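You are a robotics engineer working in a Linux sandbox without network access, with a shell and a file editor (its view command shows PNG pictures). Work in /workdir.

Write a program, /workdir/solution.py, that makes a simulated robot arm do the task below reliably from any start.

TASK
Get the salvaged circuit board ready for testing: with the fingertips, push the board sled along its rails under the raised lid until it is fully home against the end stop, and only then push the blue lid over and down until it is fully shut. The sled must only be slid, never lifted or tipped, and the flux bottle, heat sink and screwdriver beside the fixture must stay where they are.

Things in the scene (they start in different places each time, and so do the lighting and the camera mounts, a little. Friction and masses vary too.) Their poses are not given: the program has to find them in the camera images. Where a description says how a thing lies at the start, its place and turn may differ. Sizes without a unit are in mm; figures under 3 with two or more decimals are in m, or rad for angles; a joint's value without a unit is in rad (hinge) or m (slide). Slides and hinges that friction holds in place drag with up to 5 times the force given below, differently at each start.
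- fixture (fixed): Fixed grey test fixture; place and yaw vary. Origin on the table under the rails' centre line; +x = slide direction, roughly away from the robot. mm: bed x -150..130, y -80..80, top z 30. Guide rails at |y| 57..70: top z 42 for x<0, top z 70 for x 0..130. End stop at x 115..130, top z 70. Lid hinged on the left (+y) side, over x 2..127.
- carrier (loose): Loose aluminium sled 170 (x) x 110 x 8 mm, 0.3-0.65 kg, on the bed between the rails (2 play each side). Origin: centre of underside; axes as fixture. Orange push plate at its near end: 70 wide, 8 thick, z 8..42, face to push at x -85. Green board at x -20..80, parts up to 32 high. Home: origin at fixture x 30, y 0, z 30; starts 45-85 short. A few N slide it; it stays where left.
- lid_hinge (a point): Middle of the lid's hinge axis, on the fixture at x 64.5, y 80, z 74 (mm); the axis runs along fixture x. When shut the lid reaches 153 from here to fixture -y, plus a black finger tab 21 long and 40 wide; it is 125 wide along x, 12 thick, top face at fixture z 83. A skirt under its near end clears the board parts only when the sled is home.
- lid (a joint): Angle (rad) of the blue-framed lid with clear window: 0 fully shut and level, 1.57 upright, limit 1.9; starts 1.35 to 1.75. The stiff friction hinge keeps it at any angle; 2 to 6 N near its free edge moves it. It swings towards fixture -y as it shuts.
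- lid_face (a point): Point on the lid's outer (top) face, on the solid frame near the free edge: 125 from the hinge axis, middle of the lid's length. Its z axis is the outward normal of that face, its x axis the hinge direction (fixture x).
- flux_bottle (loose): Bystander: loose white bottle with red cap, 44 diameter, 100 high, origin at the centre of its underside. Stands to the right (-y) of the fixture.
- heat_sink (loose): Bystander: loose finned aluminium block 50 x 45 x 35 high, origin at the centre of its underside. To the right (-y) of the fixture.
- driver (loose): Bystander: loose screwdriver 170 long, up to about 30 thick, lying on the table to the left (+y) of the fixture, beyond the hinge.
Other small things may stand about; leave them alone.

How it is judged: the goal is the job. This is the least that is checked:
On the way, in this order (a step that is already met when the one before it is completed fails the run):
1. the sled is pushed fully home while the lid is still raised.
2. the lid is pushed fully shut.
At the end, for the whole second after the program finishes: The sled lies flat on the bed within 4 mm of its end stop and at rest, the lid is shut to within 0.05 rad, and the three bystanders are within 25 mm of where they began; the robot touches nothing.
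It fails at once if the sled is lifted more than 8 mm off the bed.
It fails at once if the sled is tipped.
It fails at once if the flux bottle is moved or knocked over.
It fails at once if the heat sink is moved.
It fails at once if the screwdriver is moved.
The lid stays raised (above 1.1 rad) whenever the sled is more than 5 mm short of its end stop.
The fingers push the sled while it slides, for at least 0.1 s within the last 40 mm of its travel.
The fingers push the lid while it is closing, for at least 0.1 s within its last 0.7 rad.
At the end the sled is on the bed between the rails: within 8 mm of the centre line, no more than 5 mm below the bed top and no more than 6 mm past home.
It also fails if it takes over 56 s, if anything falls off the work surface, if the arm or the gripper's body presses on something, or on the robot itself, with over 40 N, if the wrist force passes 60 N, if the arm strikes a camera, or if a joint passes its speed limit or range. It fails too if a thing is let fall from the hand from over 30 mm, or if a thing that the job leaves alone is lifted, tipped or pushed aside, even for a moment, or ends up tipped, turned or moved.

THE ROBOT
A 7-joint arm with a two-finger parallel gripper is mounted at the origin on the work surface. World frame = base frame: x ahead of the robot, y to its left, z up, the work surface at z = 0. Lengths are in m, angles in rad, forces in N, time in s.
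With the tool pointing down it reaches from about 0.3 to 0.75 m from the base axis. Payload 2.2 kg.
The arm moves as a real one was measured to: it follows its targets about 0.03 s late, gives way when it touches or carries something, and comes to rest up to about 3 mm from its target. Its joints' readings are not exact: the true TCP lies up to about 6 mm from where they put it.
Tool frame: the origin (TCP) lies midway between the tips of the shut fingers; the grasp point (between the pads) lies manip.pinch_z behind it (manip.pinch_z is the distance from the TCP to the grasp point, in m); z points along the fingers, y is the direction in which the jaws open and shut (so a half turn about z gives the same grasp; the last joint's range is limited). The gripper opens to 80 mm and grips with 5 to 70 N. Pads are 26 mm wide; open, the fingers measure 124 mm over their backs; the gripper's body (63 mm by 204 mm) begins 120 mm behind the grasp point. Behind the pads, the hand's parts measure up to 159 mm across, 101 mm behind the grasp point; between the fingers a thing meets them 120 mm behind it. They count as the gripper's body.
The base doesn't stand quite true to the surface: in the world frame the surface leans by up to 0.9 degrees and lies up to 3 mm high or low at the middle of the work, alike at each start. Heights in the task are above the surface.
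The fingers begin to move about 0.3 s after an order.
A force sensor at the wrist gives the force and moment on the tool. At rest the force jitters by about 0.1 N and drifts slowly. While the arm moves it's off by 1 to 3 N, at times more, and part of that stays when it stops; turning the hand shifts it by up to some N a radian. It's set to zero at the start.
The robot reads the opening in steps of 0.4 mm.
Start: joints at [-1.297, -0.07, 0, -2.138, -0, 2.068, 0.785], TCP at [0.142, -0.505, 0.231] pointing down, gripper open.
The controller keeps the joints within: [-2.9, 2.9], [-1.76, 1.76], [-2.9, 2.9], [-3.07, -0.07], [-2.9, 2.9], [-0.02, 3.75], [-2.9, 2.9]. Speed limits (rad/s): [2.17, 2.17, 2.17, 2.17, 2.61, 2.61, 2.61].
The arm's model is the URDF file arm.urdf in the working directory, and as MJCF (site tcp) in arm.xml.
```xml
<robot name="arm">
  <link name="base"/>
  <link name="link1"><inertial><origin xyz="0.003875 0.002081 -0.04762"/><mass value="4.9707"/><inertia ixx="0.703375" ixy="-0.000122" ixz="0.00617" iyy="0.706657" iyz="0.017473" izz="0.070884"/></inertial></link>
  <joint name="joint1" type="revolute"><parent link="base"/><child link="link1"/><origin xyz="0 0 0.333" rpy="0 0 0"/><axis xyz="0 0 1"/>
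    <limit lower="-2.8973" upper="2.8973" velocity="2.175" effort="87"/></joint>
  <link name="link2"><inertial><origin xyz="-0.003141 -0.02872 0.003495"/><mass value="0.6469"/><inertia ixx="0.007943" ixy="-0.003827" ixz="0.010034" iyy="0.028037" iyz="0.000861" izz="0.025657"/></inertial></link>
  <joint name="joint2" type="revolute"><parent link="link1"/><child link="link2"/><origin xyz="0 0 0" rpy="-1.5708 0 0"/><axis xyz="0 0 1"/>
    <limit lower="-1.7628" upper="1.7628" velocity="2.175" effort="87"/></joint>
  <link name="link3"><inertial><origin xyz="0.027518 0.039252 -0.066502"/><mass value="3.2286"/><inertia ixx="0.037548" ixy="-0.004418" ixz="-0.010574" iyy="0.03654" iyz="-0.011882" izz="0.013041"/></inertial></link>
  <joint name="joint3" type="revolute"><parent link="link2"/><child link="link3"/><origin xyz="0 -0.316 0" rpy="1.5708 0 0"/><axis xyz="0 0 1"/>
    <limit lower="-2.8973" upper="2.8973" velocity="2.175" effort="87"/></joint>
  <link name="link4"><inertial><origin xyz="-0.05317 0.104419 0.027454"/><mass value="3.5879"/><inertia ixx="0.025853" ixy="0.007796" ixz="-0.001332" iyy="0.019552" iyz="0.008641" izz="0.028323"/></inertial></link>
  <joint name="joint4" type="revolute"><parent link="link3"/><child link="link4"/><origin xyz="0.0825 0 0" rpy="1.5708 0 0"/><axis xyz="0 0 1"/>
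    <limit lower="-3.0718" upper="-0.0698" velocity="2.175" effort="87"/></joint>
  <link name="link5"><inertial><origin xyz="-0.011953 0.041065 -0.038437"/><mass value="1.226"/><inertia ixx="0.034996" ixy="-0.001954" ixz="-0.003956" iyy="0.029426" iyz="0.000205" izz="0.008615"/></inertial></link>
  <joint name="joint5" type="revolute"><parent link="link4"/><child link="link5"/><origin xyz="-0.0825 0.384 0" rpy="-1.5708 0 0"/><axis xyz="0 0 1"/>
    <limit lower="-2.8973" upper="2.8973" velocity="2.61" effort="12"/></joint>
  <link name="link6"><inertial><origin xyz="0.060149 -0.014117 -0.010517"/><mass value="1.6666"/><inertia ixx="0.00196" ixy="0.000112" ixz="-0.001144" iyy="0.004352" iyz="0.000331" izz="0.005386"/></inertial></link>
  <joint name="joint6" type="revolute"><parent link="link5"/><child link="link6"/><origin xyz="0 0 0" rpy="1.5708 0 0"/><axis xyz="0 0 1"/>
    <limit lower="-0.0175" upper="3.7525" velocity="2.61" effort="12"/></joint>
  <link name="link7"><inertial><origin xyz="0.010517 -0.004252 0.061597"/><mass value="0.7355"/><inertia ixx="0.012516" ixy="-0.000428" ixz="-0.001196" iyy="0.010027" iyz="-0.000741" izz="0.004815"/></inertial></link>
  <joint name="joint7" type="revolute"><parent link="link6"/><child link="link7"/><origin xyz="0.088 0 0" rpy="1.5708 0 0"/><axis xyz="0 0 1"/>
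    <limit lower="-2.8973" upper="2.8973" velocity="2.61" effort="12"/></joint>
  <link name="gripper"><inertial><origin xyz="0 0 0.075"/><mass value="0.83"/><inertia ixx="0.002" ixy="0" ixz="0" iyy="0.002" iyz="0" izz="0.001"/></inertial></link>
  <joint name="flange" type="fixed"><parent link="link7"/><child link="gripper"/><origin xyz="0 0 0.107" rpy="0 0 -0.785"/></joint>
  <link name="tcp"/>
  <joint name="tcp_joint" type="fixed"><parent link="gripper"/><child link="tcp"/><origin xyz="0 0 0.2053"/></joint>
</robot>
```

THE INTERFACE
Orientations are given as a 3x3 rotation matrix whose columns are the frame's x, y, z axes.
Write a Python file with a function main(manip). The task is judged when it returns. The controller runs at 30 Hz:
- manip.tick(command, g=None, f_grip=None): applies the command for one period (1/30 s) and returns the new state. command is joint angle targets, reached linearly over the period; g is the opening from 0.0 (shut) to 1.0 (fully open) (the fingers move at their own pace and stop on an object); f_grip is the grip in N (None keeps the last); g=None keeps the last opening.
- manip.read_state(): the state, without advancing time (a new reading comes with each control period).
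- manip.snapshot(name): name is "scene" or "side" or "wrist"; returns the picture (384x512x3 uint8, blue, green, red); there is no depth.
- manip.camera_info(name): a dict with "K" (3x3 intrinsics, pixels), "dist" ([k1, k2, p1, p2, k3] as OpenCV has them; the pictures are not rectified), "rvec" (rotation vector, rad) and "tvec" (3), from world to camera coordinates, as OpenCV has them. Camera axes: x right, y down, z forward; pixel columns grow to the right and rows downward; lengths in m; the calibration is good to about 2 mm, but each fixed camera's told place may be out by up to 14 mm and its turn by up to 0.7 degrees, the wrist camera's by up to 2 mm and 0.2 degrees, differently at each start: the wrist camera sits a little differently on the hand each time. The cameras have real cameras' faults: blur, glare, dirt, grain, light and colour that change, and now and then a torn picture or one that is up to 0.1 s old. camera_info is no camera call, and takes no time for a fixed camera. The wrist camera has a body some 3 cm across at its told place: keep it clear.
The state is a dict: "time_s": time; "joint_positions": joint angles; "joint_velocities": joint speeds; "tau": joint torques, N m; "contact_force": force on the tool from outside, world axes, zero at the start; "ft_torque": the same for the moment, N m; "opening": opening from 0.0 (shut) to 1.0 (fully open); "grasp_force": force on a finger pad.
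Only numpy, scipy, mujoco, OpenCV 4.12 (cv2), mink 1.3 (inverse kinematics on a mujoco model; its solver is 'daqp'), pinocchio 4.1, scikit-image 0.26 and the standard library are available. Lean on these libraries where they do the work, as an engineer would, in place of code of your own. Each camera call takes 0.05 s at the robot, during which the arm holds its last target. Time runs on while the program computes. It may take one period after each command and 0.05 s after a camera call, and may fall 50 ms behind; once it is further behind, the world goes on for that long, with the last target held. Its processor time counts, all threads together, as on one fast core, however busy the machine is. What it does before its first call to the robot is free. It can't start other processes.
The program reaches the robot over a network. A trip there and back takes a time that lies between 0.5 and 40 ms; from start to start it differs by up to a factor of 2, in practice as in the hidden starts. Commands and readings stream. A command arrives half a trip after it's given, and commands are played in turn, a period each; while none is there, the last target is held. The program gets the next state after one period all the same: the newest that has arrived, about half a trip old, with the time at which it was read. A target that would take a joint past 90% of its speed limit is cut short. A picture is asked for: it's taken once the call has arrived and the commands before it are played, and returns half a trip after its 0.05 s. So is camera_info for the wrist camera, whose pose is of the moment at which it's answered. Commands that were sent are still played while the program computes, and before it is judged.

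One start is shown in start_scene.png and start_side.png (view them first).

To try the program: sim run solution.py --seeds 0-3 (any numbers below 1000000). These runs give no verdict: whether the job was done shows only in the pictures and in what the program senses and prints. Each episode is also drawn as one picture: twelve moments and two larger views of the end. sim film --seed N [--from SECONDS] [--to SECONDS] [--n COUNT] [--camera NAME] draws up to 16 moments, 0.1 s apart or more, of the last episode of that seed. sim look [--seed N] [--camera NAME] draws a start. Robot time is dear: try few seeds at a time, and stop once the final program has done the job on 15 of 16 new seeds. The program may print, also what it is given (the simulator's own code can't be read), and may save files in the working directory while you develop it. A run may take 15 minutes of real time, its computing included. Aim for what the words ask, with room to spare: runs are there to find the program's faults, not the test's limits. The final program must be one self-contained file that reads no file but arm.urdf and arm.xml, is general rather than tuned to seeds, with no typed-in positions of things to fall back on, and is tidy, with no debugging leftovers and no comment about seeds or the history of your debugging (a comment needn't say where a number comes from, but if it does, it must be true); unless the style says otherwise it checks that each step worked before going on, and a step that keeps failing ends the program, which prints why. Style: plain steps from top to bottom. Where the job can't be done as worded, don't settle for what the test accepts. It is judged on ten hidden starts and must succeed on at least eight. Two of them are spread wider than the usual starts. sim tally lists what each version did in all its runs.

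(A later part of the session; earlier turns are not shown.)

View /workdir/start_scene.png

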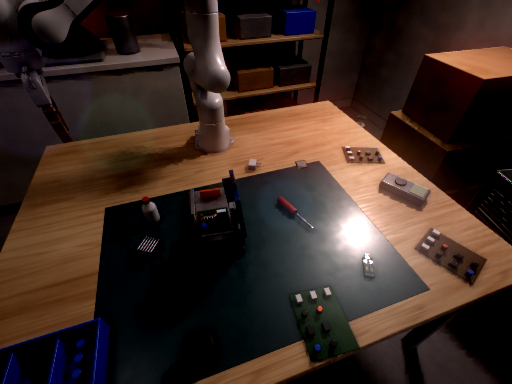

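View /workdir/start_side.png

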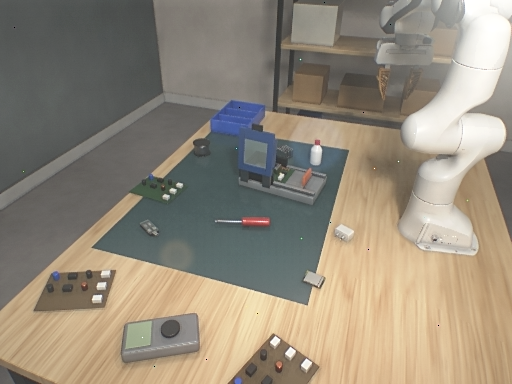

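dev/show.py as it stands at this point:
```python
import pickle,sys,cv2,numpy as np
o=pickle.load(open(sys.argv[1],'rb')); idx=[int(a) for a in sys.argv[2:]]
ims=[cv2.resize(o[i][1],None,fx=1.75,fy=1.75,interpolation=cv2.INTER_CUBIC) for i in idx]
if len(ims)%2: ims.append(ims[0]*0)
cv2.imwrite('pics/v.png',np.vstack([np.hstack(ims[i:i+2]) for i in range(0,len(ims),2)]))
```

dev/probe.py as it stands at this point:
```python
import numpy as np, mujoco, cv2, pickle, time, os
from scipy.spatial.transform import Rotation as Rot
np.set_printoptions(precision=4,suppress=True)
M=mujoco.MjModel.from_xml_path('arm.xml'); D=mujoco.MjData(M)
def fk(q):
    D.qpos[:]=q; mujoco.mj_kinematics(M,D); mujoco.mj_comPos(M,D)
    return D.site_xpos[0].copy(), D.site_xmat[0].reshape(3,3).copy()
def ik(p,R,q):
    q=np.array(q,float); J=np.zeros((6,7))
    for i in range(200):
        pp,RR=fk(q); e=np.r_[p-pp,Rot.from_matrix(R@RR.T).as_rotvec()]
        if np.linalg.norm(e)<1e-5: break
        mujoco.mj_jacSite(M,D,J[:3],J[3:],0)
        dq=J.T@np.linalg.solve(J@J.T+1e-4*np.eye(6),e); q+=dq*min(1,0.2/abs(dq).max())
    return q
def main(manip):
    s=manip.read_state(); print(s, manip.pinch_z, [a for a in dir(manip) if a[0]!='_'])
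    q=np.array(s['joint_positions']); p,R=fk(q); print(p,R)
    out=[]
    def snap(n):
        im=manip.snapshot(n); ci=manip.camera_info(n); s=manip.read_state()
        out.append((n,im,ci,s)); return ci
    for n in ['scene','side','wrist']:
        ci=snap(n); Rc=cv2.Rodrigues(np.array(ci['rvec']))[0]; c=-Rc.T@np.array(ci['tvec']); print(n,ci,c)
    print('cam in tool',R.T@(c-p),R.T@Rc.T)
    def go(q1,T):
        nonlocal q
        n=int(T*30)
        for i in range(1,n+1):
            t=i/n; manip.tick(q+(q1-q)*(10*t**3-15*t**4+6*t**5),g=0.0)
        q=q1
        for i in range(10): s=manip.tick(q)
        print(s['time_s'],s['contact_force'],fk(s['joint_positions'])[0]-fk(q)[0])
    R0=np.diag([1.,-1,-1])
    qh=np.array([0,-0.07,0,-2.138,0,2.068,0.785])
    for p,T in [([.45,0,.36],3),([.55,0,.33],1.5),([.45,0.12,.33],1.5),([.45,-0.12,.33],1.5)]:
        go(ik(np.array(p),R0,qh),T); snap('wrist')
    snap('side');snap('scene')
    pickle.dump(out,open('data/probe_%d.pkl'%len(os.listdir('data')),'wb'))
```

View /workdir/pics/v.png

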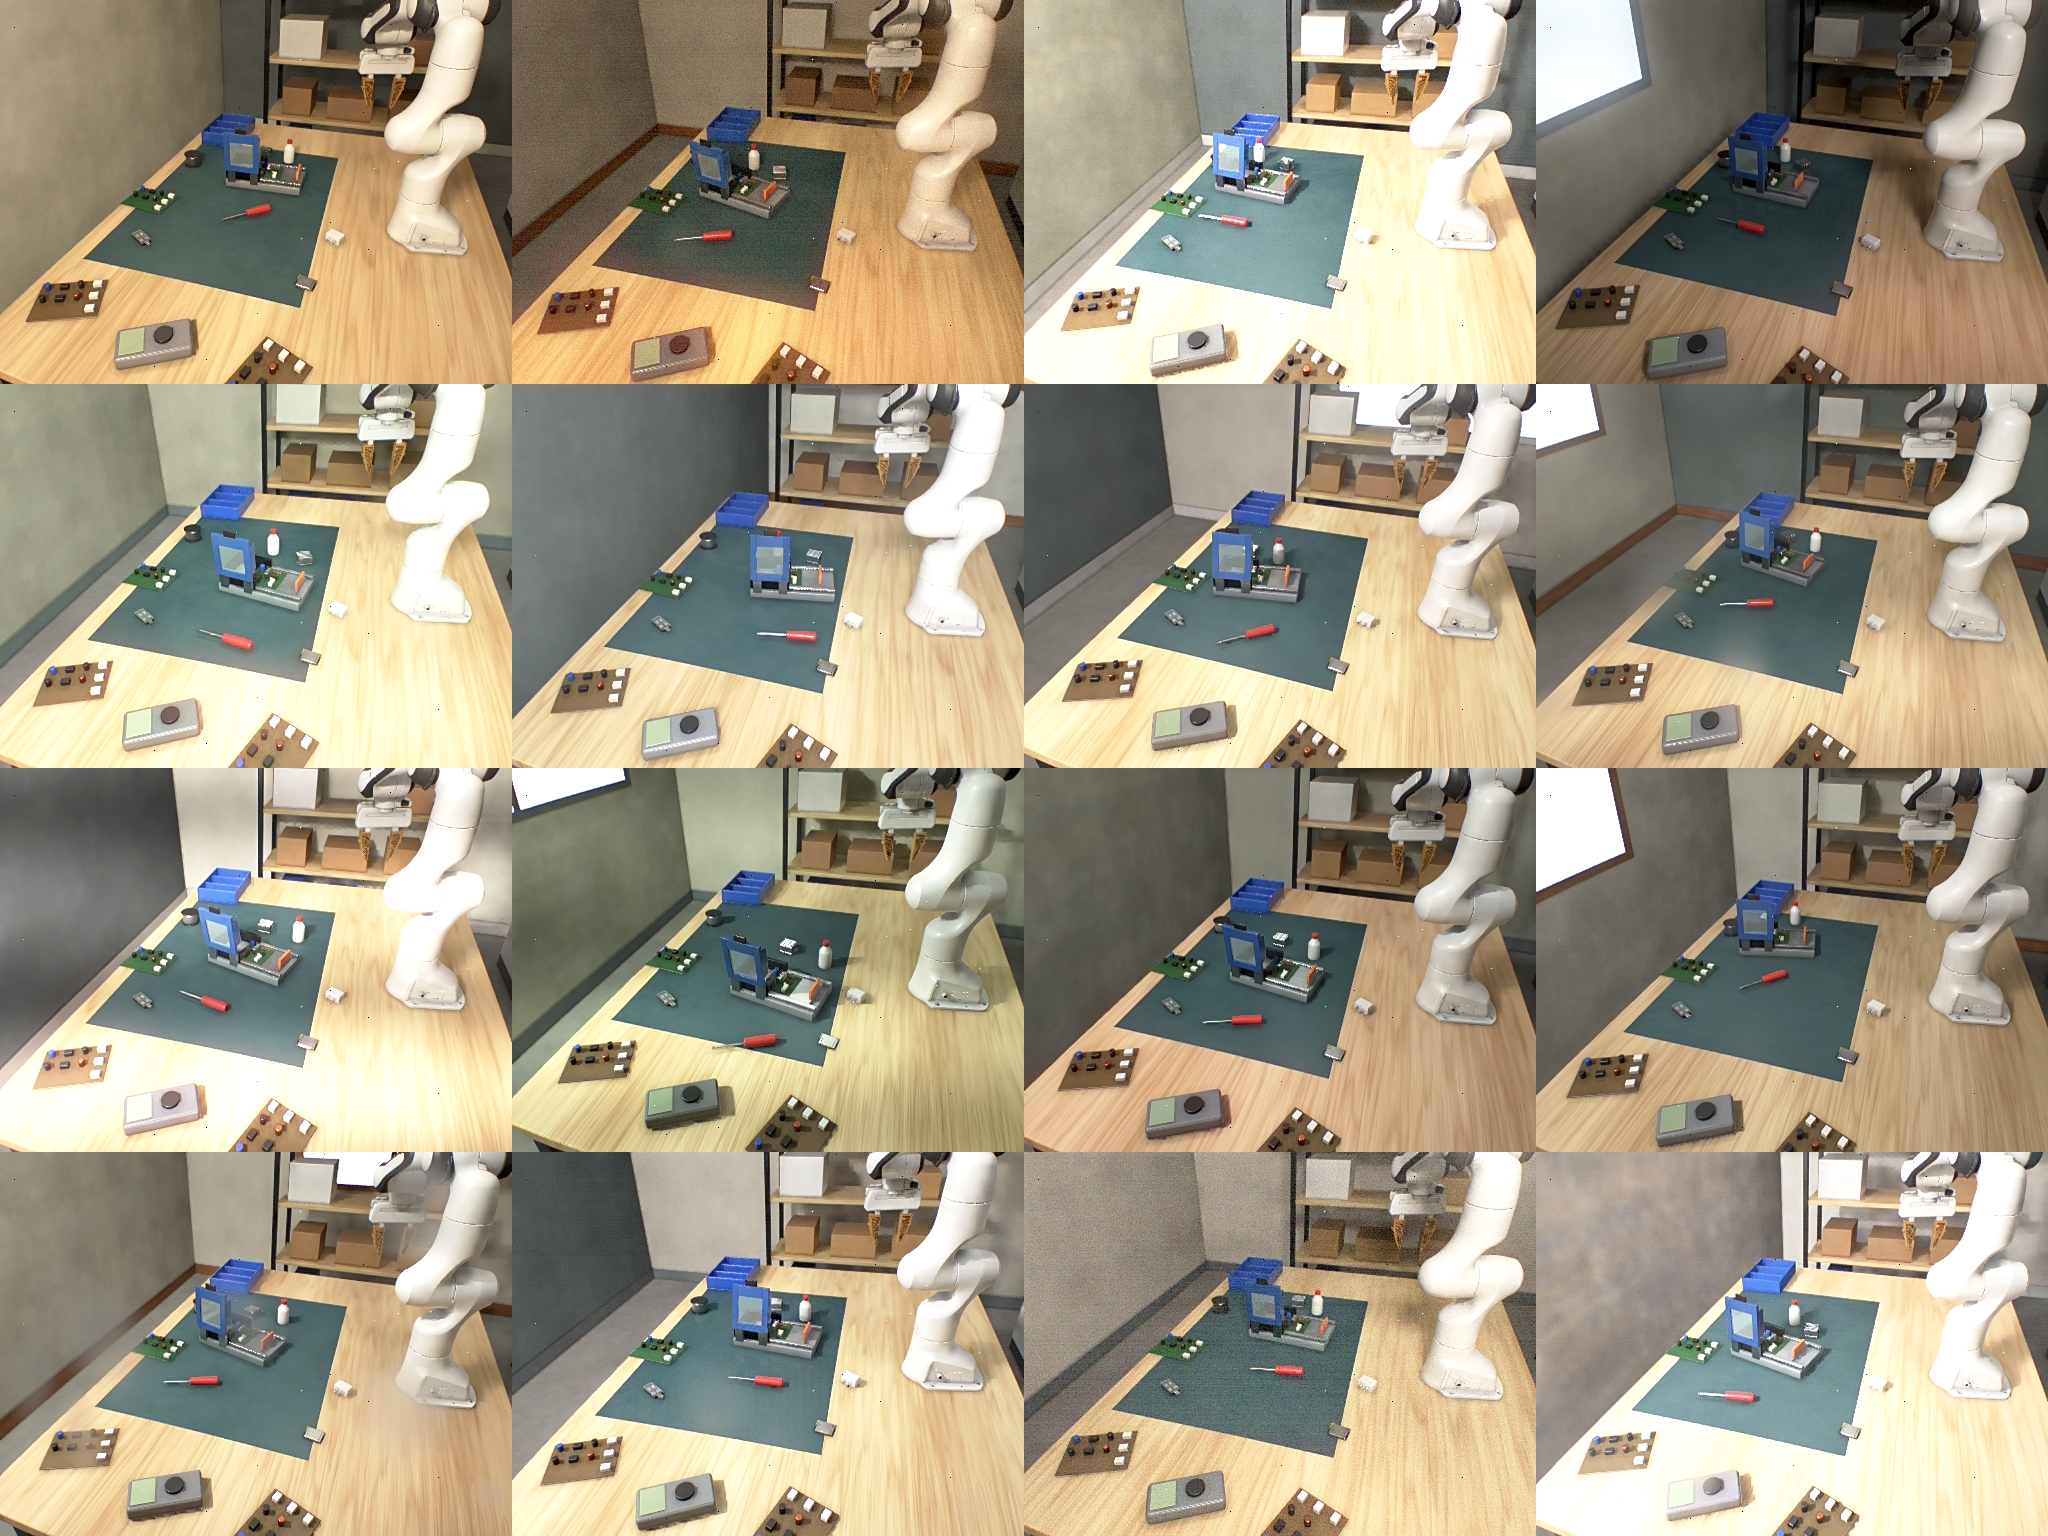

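```bash
cd /workdir; python - <<'E'
s=open('dev/probe.py').read()
a=s.index("    R0=np.diag"); b=s.index("    pickle.dump")
s=s[:a]+'''    qh=np.array([0,-0.07,0,-2.138,0,2.068,0.785])
    for c,t,T in [([.50,0,.75],[.53,0,.04],3),([.45,-.2,.55],[.53,0,.08],1.6),([.33,0,.55],[.53,0,.08],1.3),([.48,.25,.55],[.53,0,.08],1.5)]:
        c=np.array(c); z=np.array(t)-c; z/=np.linalg.norm(z); y=np.cross(z,[1,0,0]); y/=np.linalg.norm(y); R=np.c_[np.cross(y,z),y,z]
        go(ik(c-R@[.069,.013,-.185],R,qh),T); snap('wrist')
'''+s[b:]
s=s.replace("print(s, manip.pinch_z, [a for a in dir(manip) if a[0]!='_'])","pass").replace("; print(n,ci,c)","").replace("; print(p,R)","")
open('dev/probe.py','w').write(s)
E
for s in 4 5 6 12; do sim run dev/probe.py --seeds $s | head -8; done; ls data; python dev/show.py data/probe_1.pkl 3 4 5 6; cp pics/v.png pics/v1.png;  python dev/show.py data/probe_3.pkl 3 4 5 6
```

View /workdir/pics/v1.png

View /workdir/pics/v.png

```text
seed 4: ran (10.83 s, 0.12 s of it while the program computed)
  peaks (forces smoothed over 0.04 s; joint_speed as a share of its limit): {'wrist_N': 1.83, 'joint_speed': 0.57}
  printed:
    cam in tool [ 0.0691  0.0134 -0.1853] [[ 0.0005 -0.9711 -0.2386]
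     [ 1.      0.0006 -0.0004]
     [ 0.0005 -0.2386  0.9711]]
    3.575 [ 1.3768 -0.1576  0.2249] [ 0.0008 -0.0005 -0.001 ]
    5.6167 [ 1.1275 -0.2724 -0.0418] [-0.0006 -0.0002 -0.0009]
seed 5: ran (10.7 s)
  peaks (forces smoothed over 0.04 s; joint_speed as a share of its limit): {'wrist_N': 1.83, 'joint_speed': 0.57}
  printed:
    cam in tool [ 0.0691  0.0134 -0.1853] [[ 0.0005 -0.9711 -0.2386]
     [ 1.      0.0006 -0.0004]
     [ 0.0005 -0.2386  0.9711]]
    3.575 [-0.375  -0.9417 -0.1862] [ 0.0008 -0.0005 -0.001 ]
    5.6167 [-0.2209 -1.4133 -0.3358] [-0.0006 -0.0002 -0.0009]
seed 6: ran (10.91 s, 0.16 s of it while the program computed)
  peaks (forces smoothed over 0.04 s; joint_speed as a share of its limit): {'wrist_N': 1.83, 'joint_speed': 0.57}
  printed:
    cam in tool [ 0.0691  0.0134 -0.1853] [[ 0.0005 -0.9711 -0.2386]
     [ 1.      0.0006 -0.0004]
     [ 0.0005 -0.2386  0.9711]]
    3.675 [-0.8736 -0.5653 -0.3167] [ 0.0008 -0.0005 -0.001 ]
    5.7167 [-1.2772 -0.0133  0.5677] [-0.0006 -0.0002 -0.0009]
seed 12: ran (10.84 s, 0.05 s of it while the program computed)
  peaks (forces smoothed over 0.04 s; joint_speed as a share of its limit): {'wrist_N': 1.84, 'joint_speed': 0.57}
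  printed:
    cam in tool [ 0.0691  0.0134 -0.1853] [[ 0.0005 -0.9711 -0.2386]
     [ 1.      0.0006 -0.0003]
     [ 0.0005 -0.2386  0.9711]]
    3.6 [-0.2645 -0.2064 -0.0269] [ 0.0008 -0.0005 -0.001 ]
    5.6583 [-0.0506 -0.0413 -0.0651] [-0.0006 -0.0002 -0.0009]
probe_0.pkl
probe_1.pkl
probe_2.pkl
probe_3.pkl
probe_4.pkl
```

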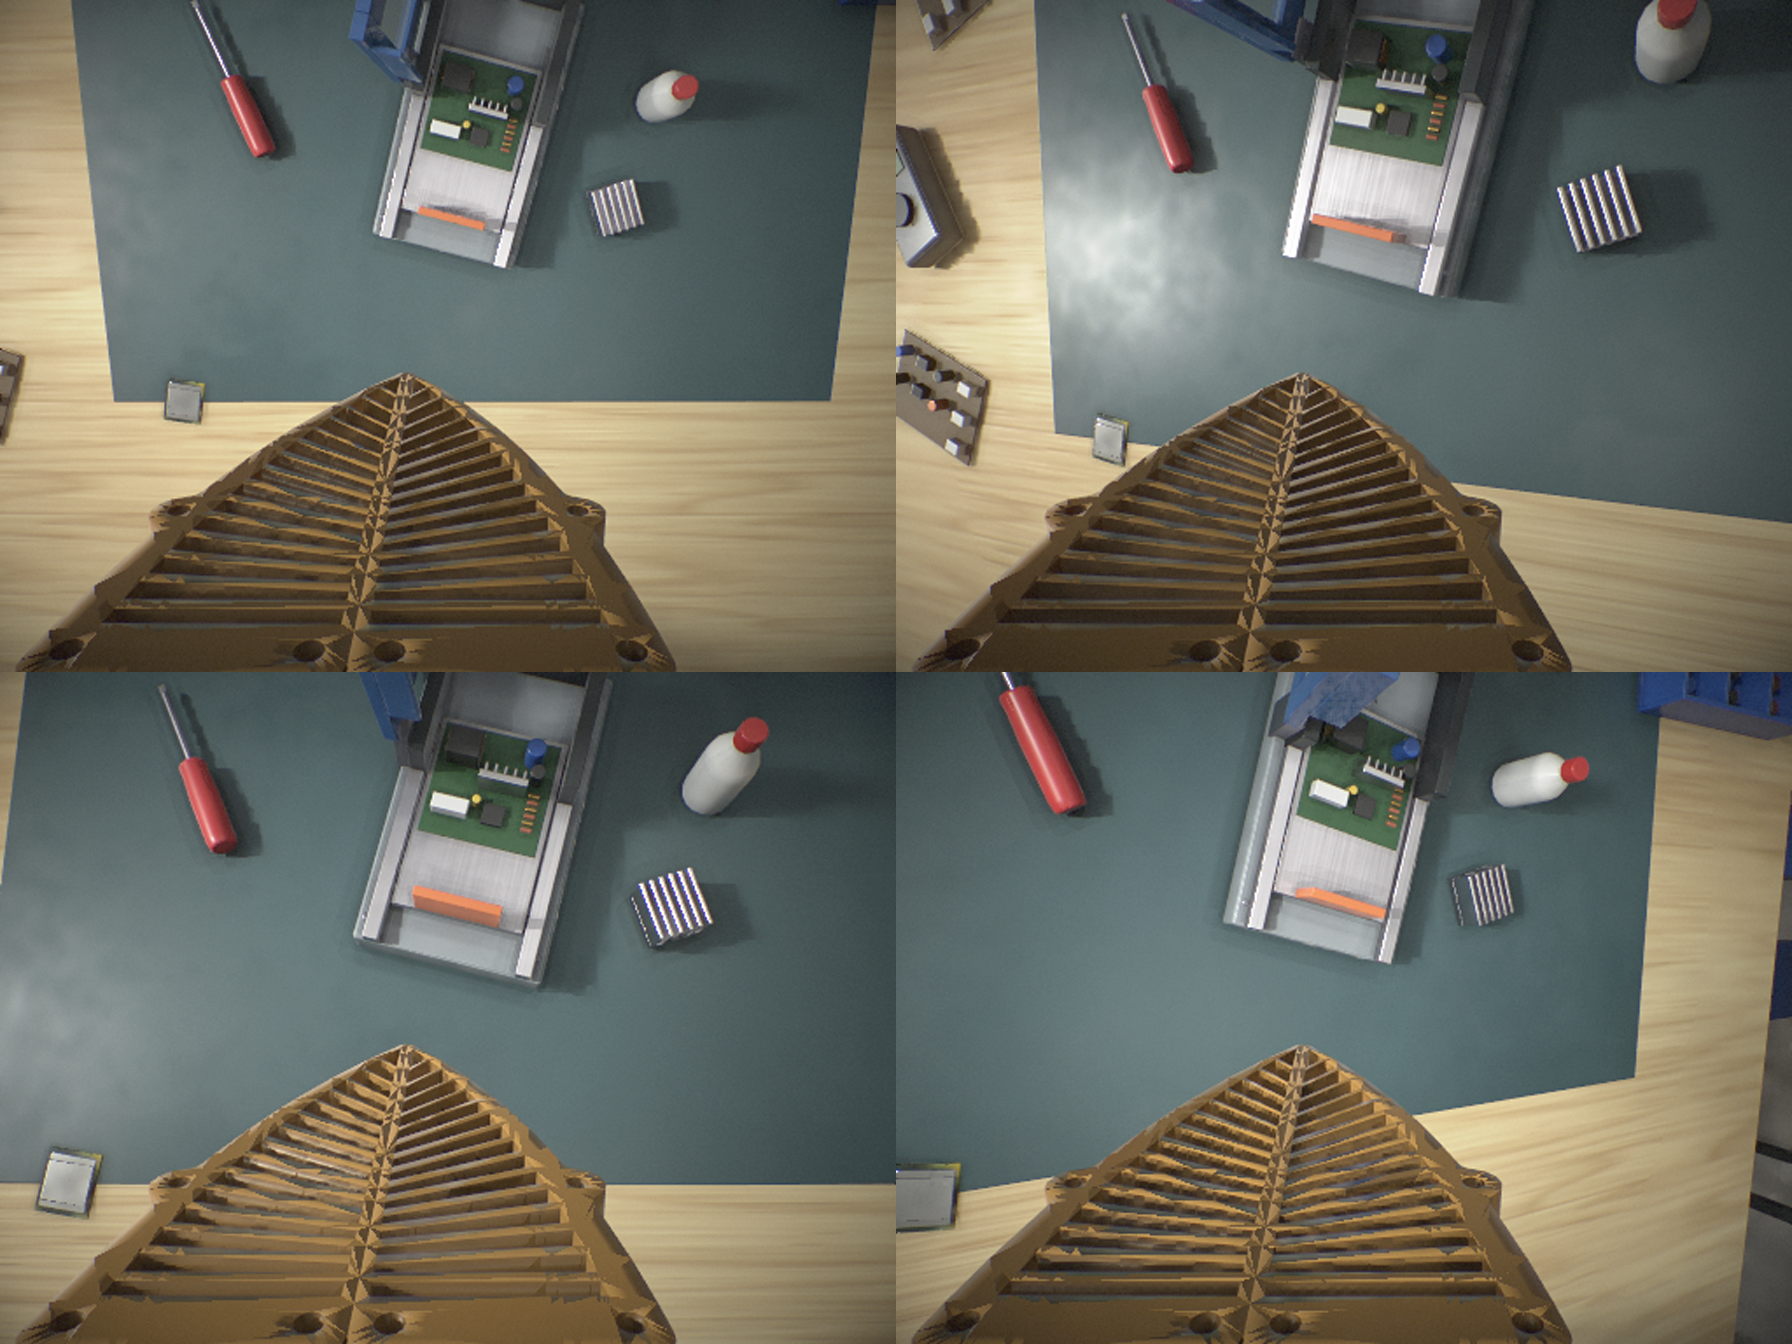

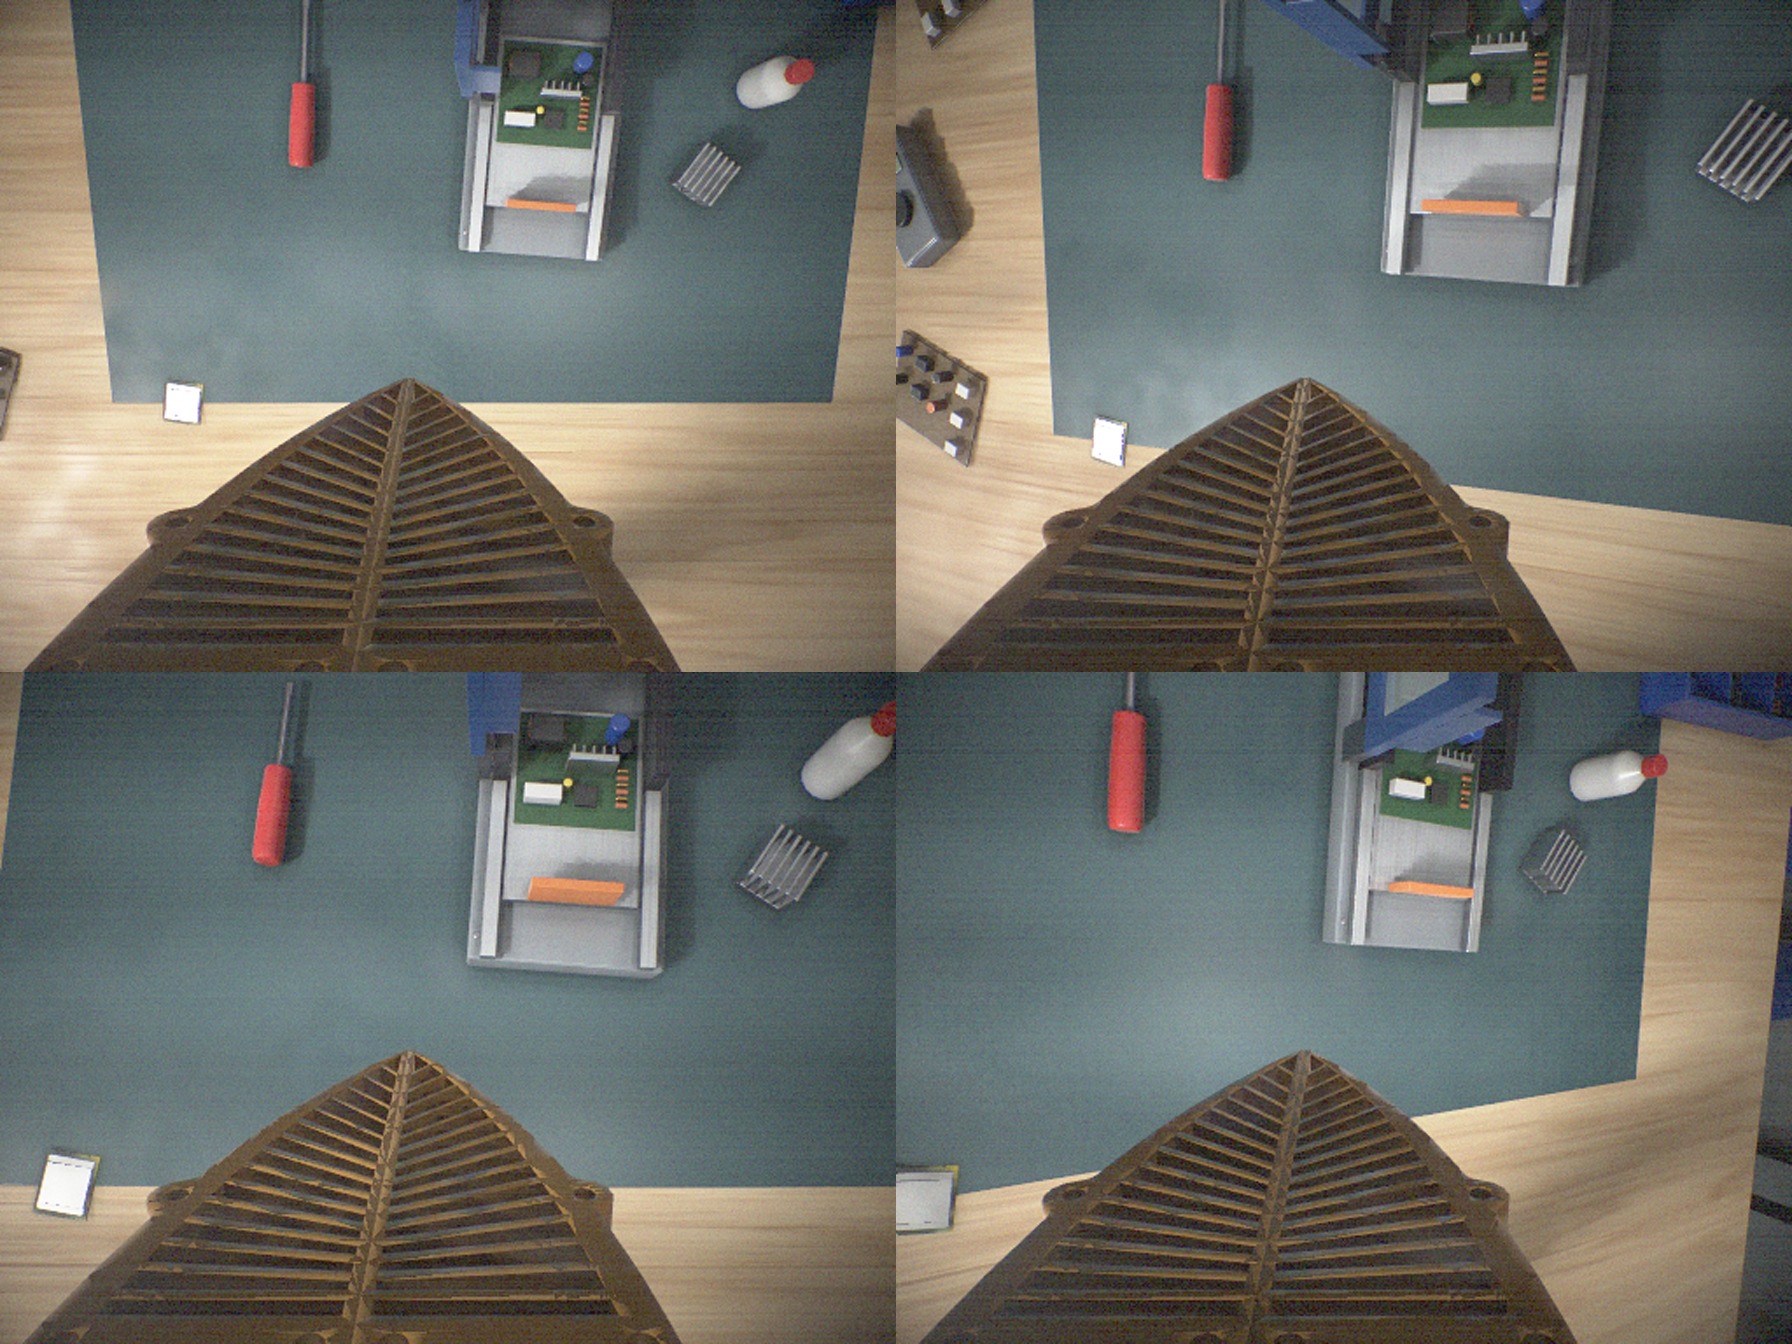

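```bash
cd /workdir; cat > dev/vis.py <<'E'
import itertools
from dataclasses import dataclass, replace

import cv2
import mink
import mujoco
import numpy as np
from scipy.ndimage import map_coordinates
from scipy.optimize import least_squares
from scipy.spatial.transform import Rotation

MM = 1e-3

# ---------------------------------------------------------------- the fixture
# Boxes as (x range, y range, z range) in mm, in the frame of the part they belong to.
BOXES = {
    "fixture": [
        ((-150, 130), (-80, 80), (0, 30)),      # bed
        ((-150, 0), (57, 70), (30, 42)),        # low rails
        ((-150, 0), (-70, -57), (30, 42)),
        ((0, 130), (57, 70), (30, 70)),         # high rails
        ((0, 130), (-70, -57), (30, 70)),
        ((115, 130), (-57, 57), (30, 70)),      # end stop
    ],
    "sled": [
        ((-85, 85), (-55, 55), (0, 8)),
        ((-85, -77), (-35, 35), (8, 42)),       # push plate
        ((-20, 80), (-48, 48), (8, 10)),        # board
    ],
    "lid": [
        ((-62.5, 62.5), (-153, -8), (-3, 9)),
        ((-20, 20), (-174, -153), (1, 9)),      # finger tab
    ],
}
SLED_HOME = np.array([30, 0, 30]) * MM
HINGE = np.array([64.5, 80, 74]) * MM

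# A layout is a vector with these entries: the fixture's place and turn, how far the sled is short
# of home and off the centre line, and the lid's angle.
X, Y, Z, YAW, PITCH, ROLL, SHORT, SIDE, LID = range(9)


def frame(layout, part):
    """World rotation and origin of a part."""
    rot = Rotation.from_euler("ZYX", layout[[YAW, PITCH, ROLL]]).as_matrix()
    origin = layout[[X, Y, Z]]
    if part == "sled":
        return rot, origin + rot @ (SLED_HOME + [-layout[SHORT], layout[SIDE], 0])
    if part == "lid":
        return rot @ Rotation.from_rotvec([-layout[LID], 0, 0]).as_matrix(), origin + rot @ HINGE
    return rot, origin


def to_world(layout, part, points):
    rot, origin = frame(layout, part)
    return np.asarray(points) @ rot.T + origin


def edge_samples(boxes, step=6):
    """Points along the boxes' edges, and the edge's direction at each."""
    points, directions = [], []
    for box, axis in itertools.product(boxes, range(3)):
        low, high = box[axis]
        along = np.arange(low + step / 2, high - 2, step) if high - low > 2 * step else []
        for point in itertools.product(*[along if i == axis else box[i] for i in range(3)]):
            points.append(point)
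            directions.append(np.eye(3)[axis])
    return np.array(points) * MM, np.array(directions)


EDGES = {part: edge_samples(boxes) for part, boxes in BOXES.items()}


def unhidden(layout, eye, points):
    """Which world points have a line of sight to the eye that passes through none of the boxes."""
    clear = np.ones(len(points), bool)
    for part, boxes in BOXES.items():
        rot, origin = frame(layout, part)
        start, ray = (eye - origin) @ rot, (points - eye) @ rot + 1e-12
        for box in boxes:
            walls = (np.array(box) + [0.3, -0.3]).T * MM
            hits = (walls[:, None] - start) / ray
            enter, leave = hits.min(0).max(1), hits.max(0).min(1)
            clear &= (enter > leave) | (enter > 1)
    return clear


# ---------------------------------------------------------------- pictures
# The part of the wrist picture that the shut fingers cover, with a margin.
FINGER_OUTLINE = np.array([(232, 203), (290, 232), (362, 285), (410, 384), (-15, 384), (70, 285), (165, 232)])


class View:
    """A rectified wrist picture with its camera and its edge field."""

    def __init__(self, image, info):
        self.K = np.array(info["K"])
        self.rot = cv2.Rodrigues(np.array(info["rvec"], float))[0]
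        self.eye = -self.rot.T @ np.ravel(info["tvec"])
        self.image = cv2.undistort(image, self.K, np.array(info["dist"]))
        self.free = np.zeros(image.shape[:2], np.uint8)
        self.free[4:-4, 4:-4] = 1
        cv2.fillPoly(self.free, [FINGER_OUTLINE], 0)
        self.tensor = edge_tensor(self.image)

    def project(self, points):
        rays = (points - self.eye) @ (self.K @ self.rot).T
        return rays[..., :2] / rays[..., 2:]

    def model_edges(self, layout, part):
        """The part's edge samples that are in sight: local points, pixels and pixel normals."""
        local, directions = EDGES[part]
        points = to_world(layout, part, local)
        pixels = self.project(points)
        tangents = self.project(to_world(layout, part, local + MM * directions)) - pixels
        length = np.linalg.norm(tangents, axis=1)
        seen = (sample(self.free, pixels, 0) > 0) & (length > 0.25) & unhidden(layout, self.eye, points)
        return local[seen], pixels[seen], tangents[seen, ::-1] * [1, -1] / length[seen, None]

    def contrast(self, pixels, normals):
        """Edge strength at the pixels across the given normals, less the strength along them."""
        xx, xy, yy = (sample(channel, pixels) for channel in self.tensor)
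        nx, ny = normals[..., 0], normals[..., 1]
        across = np.maximum(xx * nx * nx + 2 * xy * nx * ny + yy * ny * ny, 0)
        return np.sqrt(across) - np.sqrt(np.maximum(xx + yy - across, 0))


def sample(image, pixels, order=1):
    return map_coordinates(image, [pixels[..., 1], pixels[..., 0]], order=order)


def edge_tensor(image):
    """Products of the colour gradients (xx, xy, yy), in units of a clear edge."""
    smooth = cv2.GaussianBlur(np.sqrt(image.astype(np.float32) + 10), (0, 0), 0.8)
    gx, gy = (cv2.Sobel(smooth, -1, *d) for d in ((1, 0), (0, 1)))
    tensor = np.array([(a * b).sum(2) for a, b in ((gx, gx), (gx, gy), (gy, gy))])
    return tensor / (16 * np.median(tensor[0] + tensor[2]) + 4)


def saturate(contrast):
    return contrast / (1 + np.abs(contrast))


def support(views, layout, parts):
    """Mean edge strength, at most 1, under the parts' edges."""
    values = [v.contrast(*v.model_edges(layout, part)[1:]) for v in views for part in parts]
    values = saturate(np.concatenate(values))
    return values.sum() / (len(values) + 10)


def scan(views, layout, entry, values, part):
    """The layout with one entry set to whichever of the values the pictures support best."""
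    trials = np.tile(layout, (len(values), 1))
    trials[:, entry] = values
    return max(trials, key=lambda trial: support(views, trial, [part]))


def candidates(view, count=4):
    """Rough layouts, from matching the fixture's open end to the picture seen as a plan."""
    cell, half, height = 2 * MM, 85, 40 * MM
    corner = np.array([0.15, -0.55])
    to_pixels = view.K @ view.rot @ np.c_[[cell, 0, 0], [0, cell, 0], np.r_[corner, height] - view.eye]
    plan, free = (cv2.warpPerspective(a, to_pixels, (420, 550), flags=cv2.INTER_LINEAR | cv2.WARP_INVERSE_MAP,
                                      borderMode=cv2.BORDER_REPLICATE) for a in (view.image, view.free))
    xx, xy, yy = edge_tensor(plan)
    size = np.sqrt(xx + yy) + 1e-6
    blue, green, red = cv2.split(cv2.GaussianBlur(plan.astype(np.float32), (0, 0), 1.5))
    board = np.clip(8 * (green - np.maximum(blue, red)) / (green + 20) - 0.5, 0, 1)
    weight = saturate(size) / size ** 2
    field = cv2.GaussianBlur(np.dstack([(xx - yy) * weight, 2 * xy * weight, board]) * free[..., None], (0, 0), 0.8)

    x, y = np.meshgrid(*[np.arange(-half, half + 1) * cell / MM] * 2)
    rails = (x > -150) & (x < 0) & (np.abs(np.abs(np.abs(y) - 63.5) - 6.5) < 1.1)
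    sides = (x > -150) & (x < 0) & (np.abs(np.abs(y) - 80) < 1.1)
    end = (np.abs(x + 150) < 1.1) & (np.abs(y) < 80)
    lines = np.float32(2.0 * end - rails - 0.5 * sides)
    patch = np.float32(0.1 * ((x > -55) & (x < 45) & (np.abs(y) < 45)))
    found = []
    for yaw in np.arange(-0.9, 0.91, 0.03):
        turn = cv2.getRotationMatrix2D((half, half), -np.degrees(yaw), 1)
        template = cv2.warpAffine(np.dstack([lines * np.cos(2 * yaw), lines * np.sin(2 * yaw), patch])
                                  .astype(np.float32), turn, lines.shape)
        _, score, _, where = cv2.minMaxLoc(cv2.matchTemplate(field.astype(np.float32), template, cv2.TM_CCORR))
        place = corner + (np.array(where) + half) * cell
        found.append((score, np.array([*place, 0, yaw, 0, 0, 0.065, 0, 1.55])))
    found.sort(key=lambda item: -item[0])
    print([(round(s),l[[0,1,3]].round(3)) for s,l in found[:2]], round(found[10][0]))
    return [layout for _, layout in found[:count]]


def refine(views, layout, parts, free, reaches=(4, 3, 2, 2)):
    """Least-squares fit of the free entries to the nearest picture edges.

    Each view may also shift by a pixel or so, since the arm's readings are not exact."""
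    spread = np.array([np.inf, np.inf, 5 * MM, np.inf, 0.01, 0.01, np.inf, 1.5 * MM, np.inf])
    layout, shifts = layout.copy(), np.zeros((len(views), 2))
    for reach in reaches:
        offsets = np.arange(-reach, reach + 0.01, 0.25)
        matches = []
        for (i, view), part in itertools.product(enumerate(views), parts):
            local, pixels, normals = view.model_edges(layout, part)
            line = (pixels + shifts[i])[:, None] + offsets[:, None] * normals[:, None]
            contrast = view.contrast(line, normals[:, None])
            peaks = (contrast[:, 1:-1] >= contrast[:, :-2]) & (contrast[:, 1:-1] > contrast[:, 2:])
            merit = peaks * saturate(contrast[:, 1:-1]) * (1 - 0.5 * (offsets[1:-1] / reach) ** 2)
            good = merit.max(1, initial=0) > 0.25
            best = merit[good].argmax(1)
            matches.append((i, part, local[good], line[good, best + 1], normals[good], merit[good].max(1, initial=0)))

        def residuals(unknowns):
            layout[free], shifts[:] = unknowns[:len(free)], unknowns[len(free):].reshape(-1, 2)
            errors = np.concatenate([
                merit * ((views[i].project(to_world(layout, part, local)) + shifts[i] - found) * normals).sum(1)
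                for i, part, local, found, normals, merit in matches])
            return np.r_[errors / (1 + (errors / 0.5) ** 2) ** 0.25, 2 * layout / spread, 1.5 * shifts.ravel()]

        residuals(least_squares(residuals, np.r_[layout[free], shifts.ravel()], x_scale="jac", max_nfev=8).x)
    return layout
E
cat > dev/tv.py <<'E'
import sys,pickle,time; sys.path.insert(0,'dev')
from vis import *
np.set_printoptions(precision=4,suppress=True,linewidth=150)
def draw(v,L,k=3,crop=True):
    im=cv2.resize(v.image,None,fx=k,fy=k,interpolation=cv2.INTER_CUBIC)
    for part,c in zip(BOXES,[(0,0,255),(255,0,255),(0,255,255)]):
        for p in v.model_edges(L,part)[1]: cv2.circle(im,tuple(int(round(a)) for a in (p+.5)*k-.5),1,c,-1)
    c=v.project(to_world(L,'fixture',[0,0.02,.05])); x=int(np.clip(c[0]-110,0,292))*k
    return im[:230*k,x:x+220*k]
if __name__=='__main__':
  rows=[]
  for f in sys.argv[1:]:
    o=pickle.load(open(f,'rb')); V=[View(a[1],a[2]) for a in o[3:7]]
    t=time.time(); C=candidates(V[0]); t1=time.time()
    L=C[0]; L=refine(V[:1],L,['fixture'],[X,Y,YAW]); print(L)
    L=refine(V,L,['fixture'],[X,Y,Z,YAW])
    L=scan(V,L,SHORT,np.arange(0.02,.11,.002),'sled'); L=scan(V,L,LID,np.arange(1.2,1.9,.015),'lid')
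    t2=time.time()
    L=refine(V,L,list(BOXES),list(range(9))); print(L,[round(support(V,L,[p]),2) for p in BOXES],t1-t,t2-t1,time.time()-t2)
    rows.append(np.hstack([draw(v,L) for v in V[1:]]))
  cv2.imwrite('pics/v.png',np.vstack(rows[-3:]))
E
OMP_NUM_THREADS=1 python dev/tv.py data/probe_[0-4].pkl
```

View /workdir/pics/v.png

```text
[(502, array([ 0.61 , -0.098, -0.27 ])), (497, array([ 0.61 , -0.102, -0.3  ]))] 344
[ 0.6098 -0.0998  0.     -0.2903  0.      0.      0.065   0.      1.55  ]
[ 0.6096 -0.0997  0.0055 -0.2878 -0.0062 -0.0027  0.0523 -0.0001  1.5674] [np.float64(0.67), np.float64(0.68), np.float64(0.38)] 3.352919816970825 1.0785267353057861 0.5945942401885986
[(528, array([ 0.598, -0.03 , -0.24 ])), (511, array([ 0.598, -0.032, -0.27 ]))] 337
[ 0.5985 -0.0307  0.     -0.2467  0.      0.      0.065   0.      1.55  ]
[ 0.5984 -0.0322  0.0038 -0.2478 -0.009  -0.0033  0.061   0.0003  1.7025] [np.float64(0.62), np.float64(0.64), np.float64(0.34)] 2.979172468185425 0.8028268814086914 0.7692627906799316
[(443, array([ 0.642, -0.1  , -0.12 ])), (431, array([ 0.642, -0.102, -0.15 ]))] 314
[ 0.6432 -0.1005  0.     -0.1303  0.      0.      0.065   0.      1.55  ]
[ 0.6426 -0.1013  0.005  -0.1288 -0.0069 -0.0046  0.0828 -0.0006  1.3732] [np.float64(0.61), np.float64(0.66), np.float64(0.29)] 3.099153757095337 0.9934873580932617 0.6009249687194824
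[(446, array([ 0.598, -0.102, -0.06 ])), (444, array([ 0.598, -0.104, -0.09 ]))] 281
[ 0.5984 -0.1027  0.     -0.0722  0.      0.      0.065   0.      1.55  ]
[ 0.5983 -0.1038  0.0057 -0.0735 -0.0064 -0.0046  0.0452 -0.0007  1.6275] [np.float64(0.48), np.float64(0.52), np.float64(0.21)] 3.4182441234588623 1.0415990352630615 0.7244734764099121
[(423, array([ 0.46,  0.15, -0.18])), (415, array([ 0.46 ,  0.148, -0.21 ]))] 301
[ 0.4596  0.1502  0.     -0.1888  0.      0.      0.065   0.      1.55  ]
[ 0.4595  0.1487  0.0034 -0.1875 -0.0088  0.0016  0.0716 -0.0012  1.7146] [np.float64(0.53), np.float64(0.62), np.float64(0.52)] 3.081639289855957 1.017162561416626 0.6594343185424805
```

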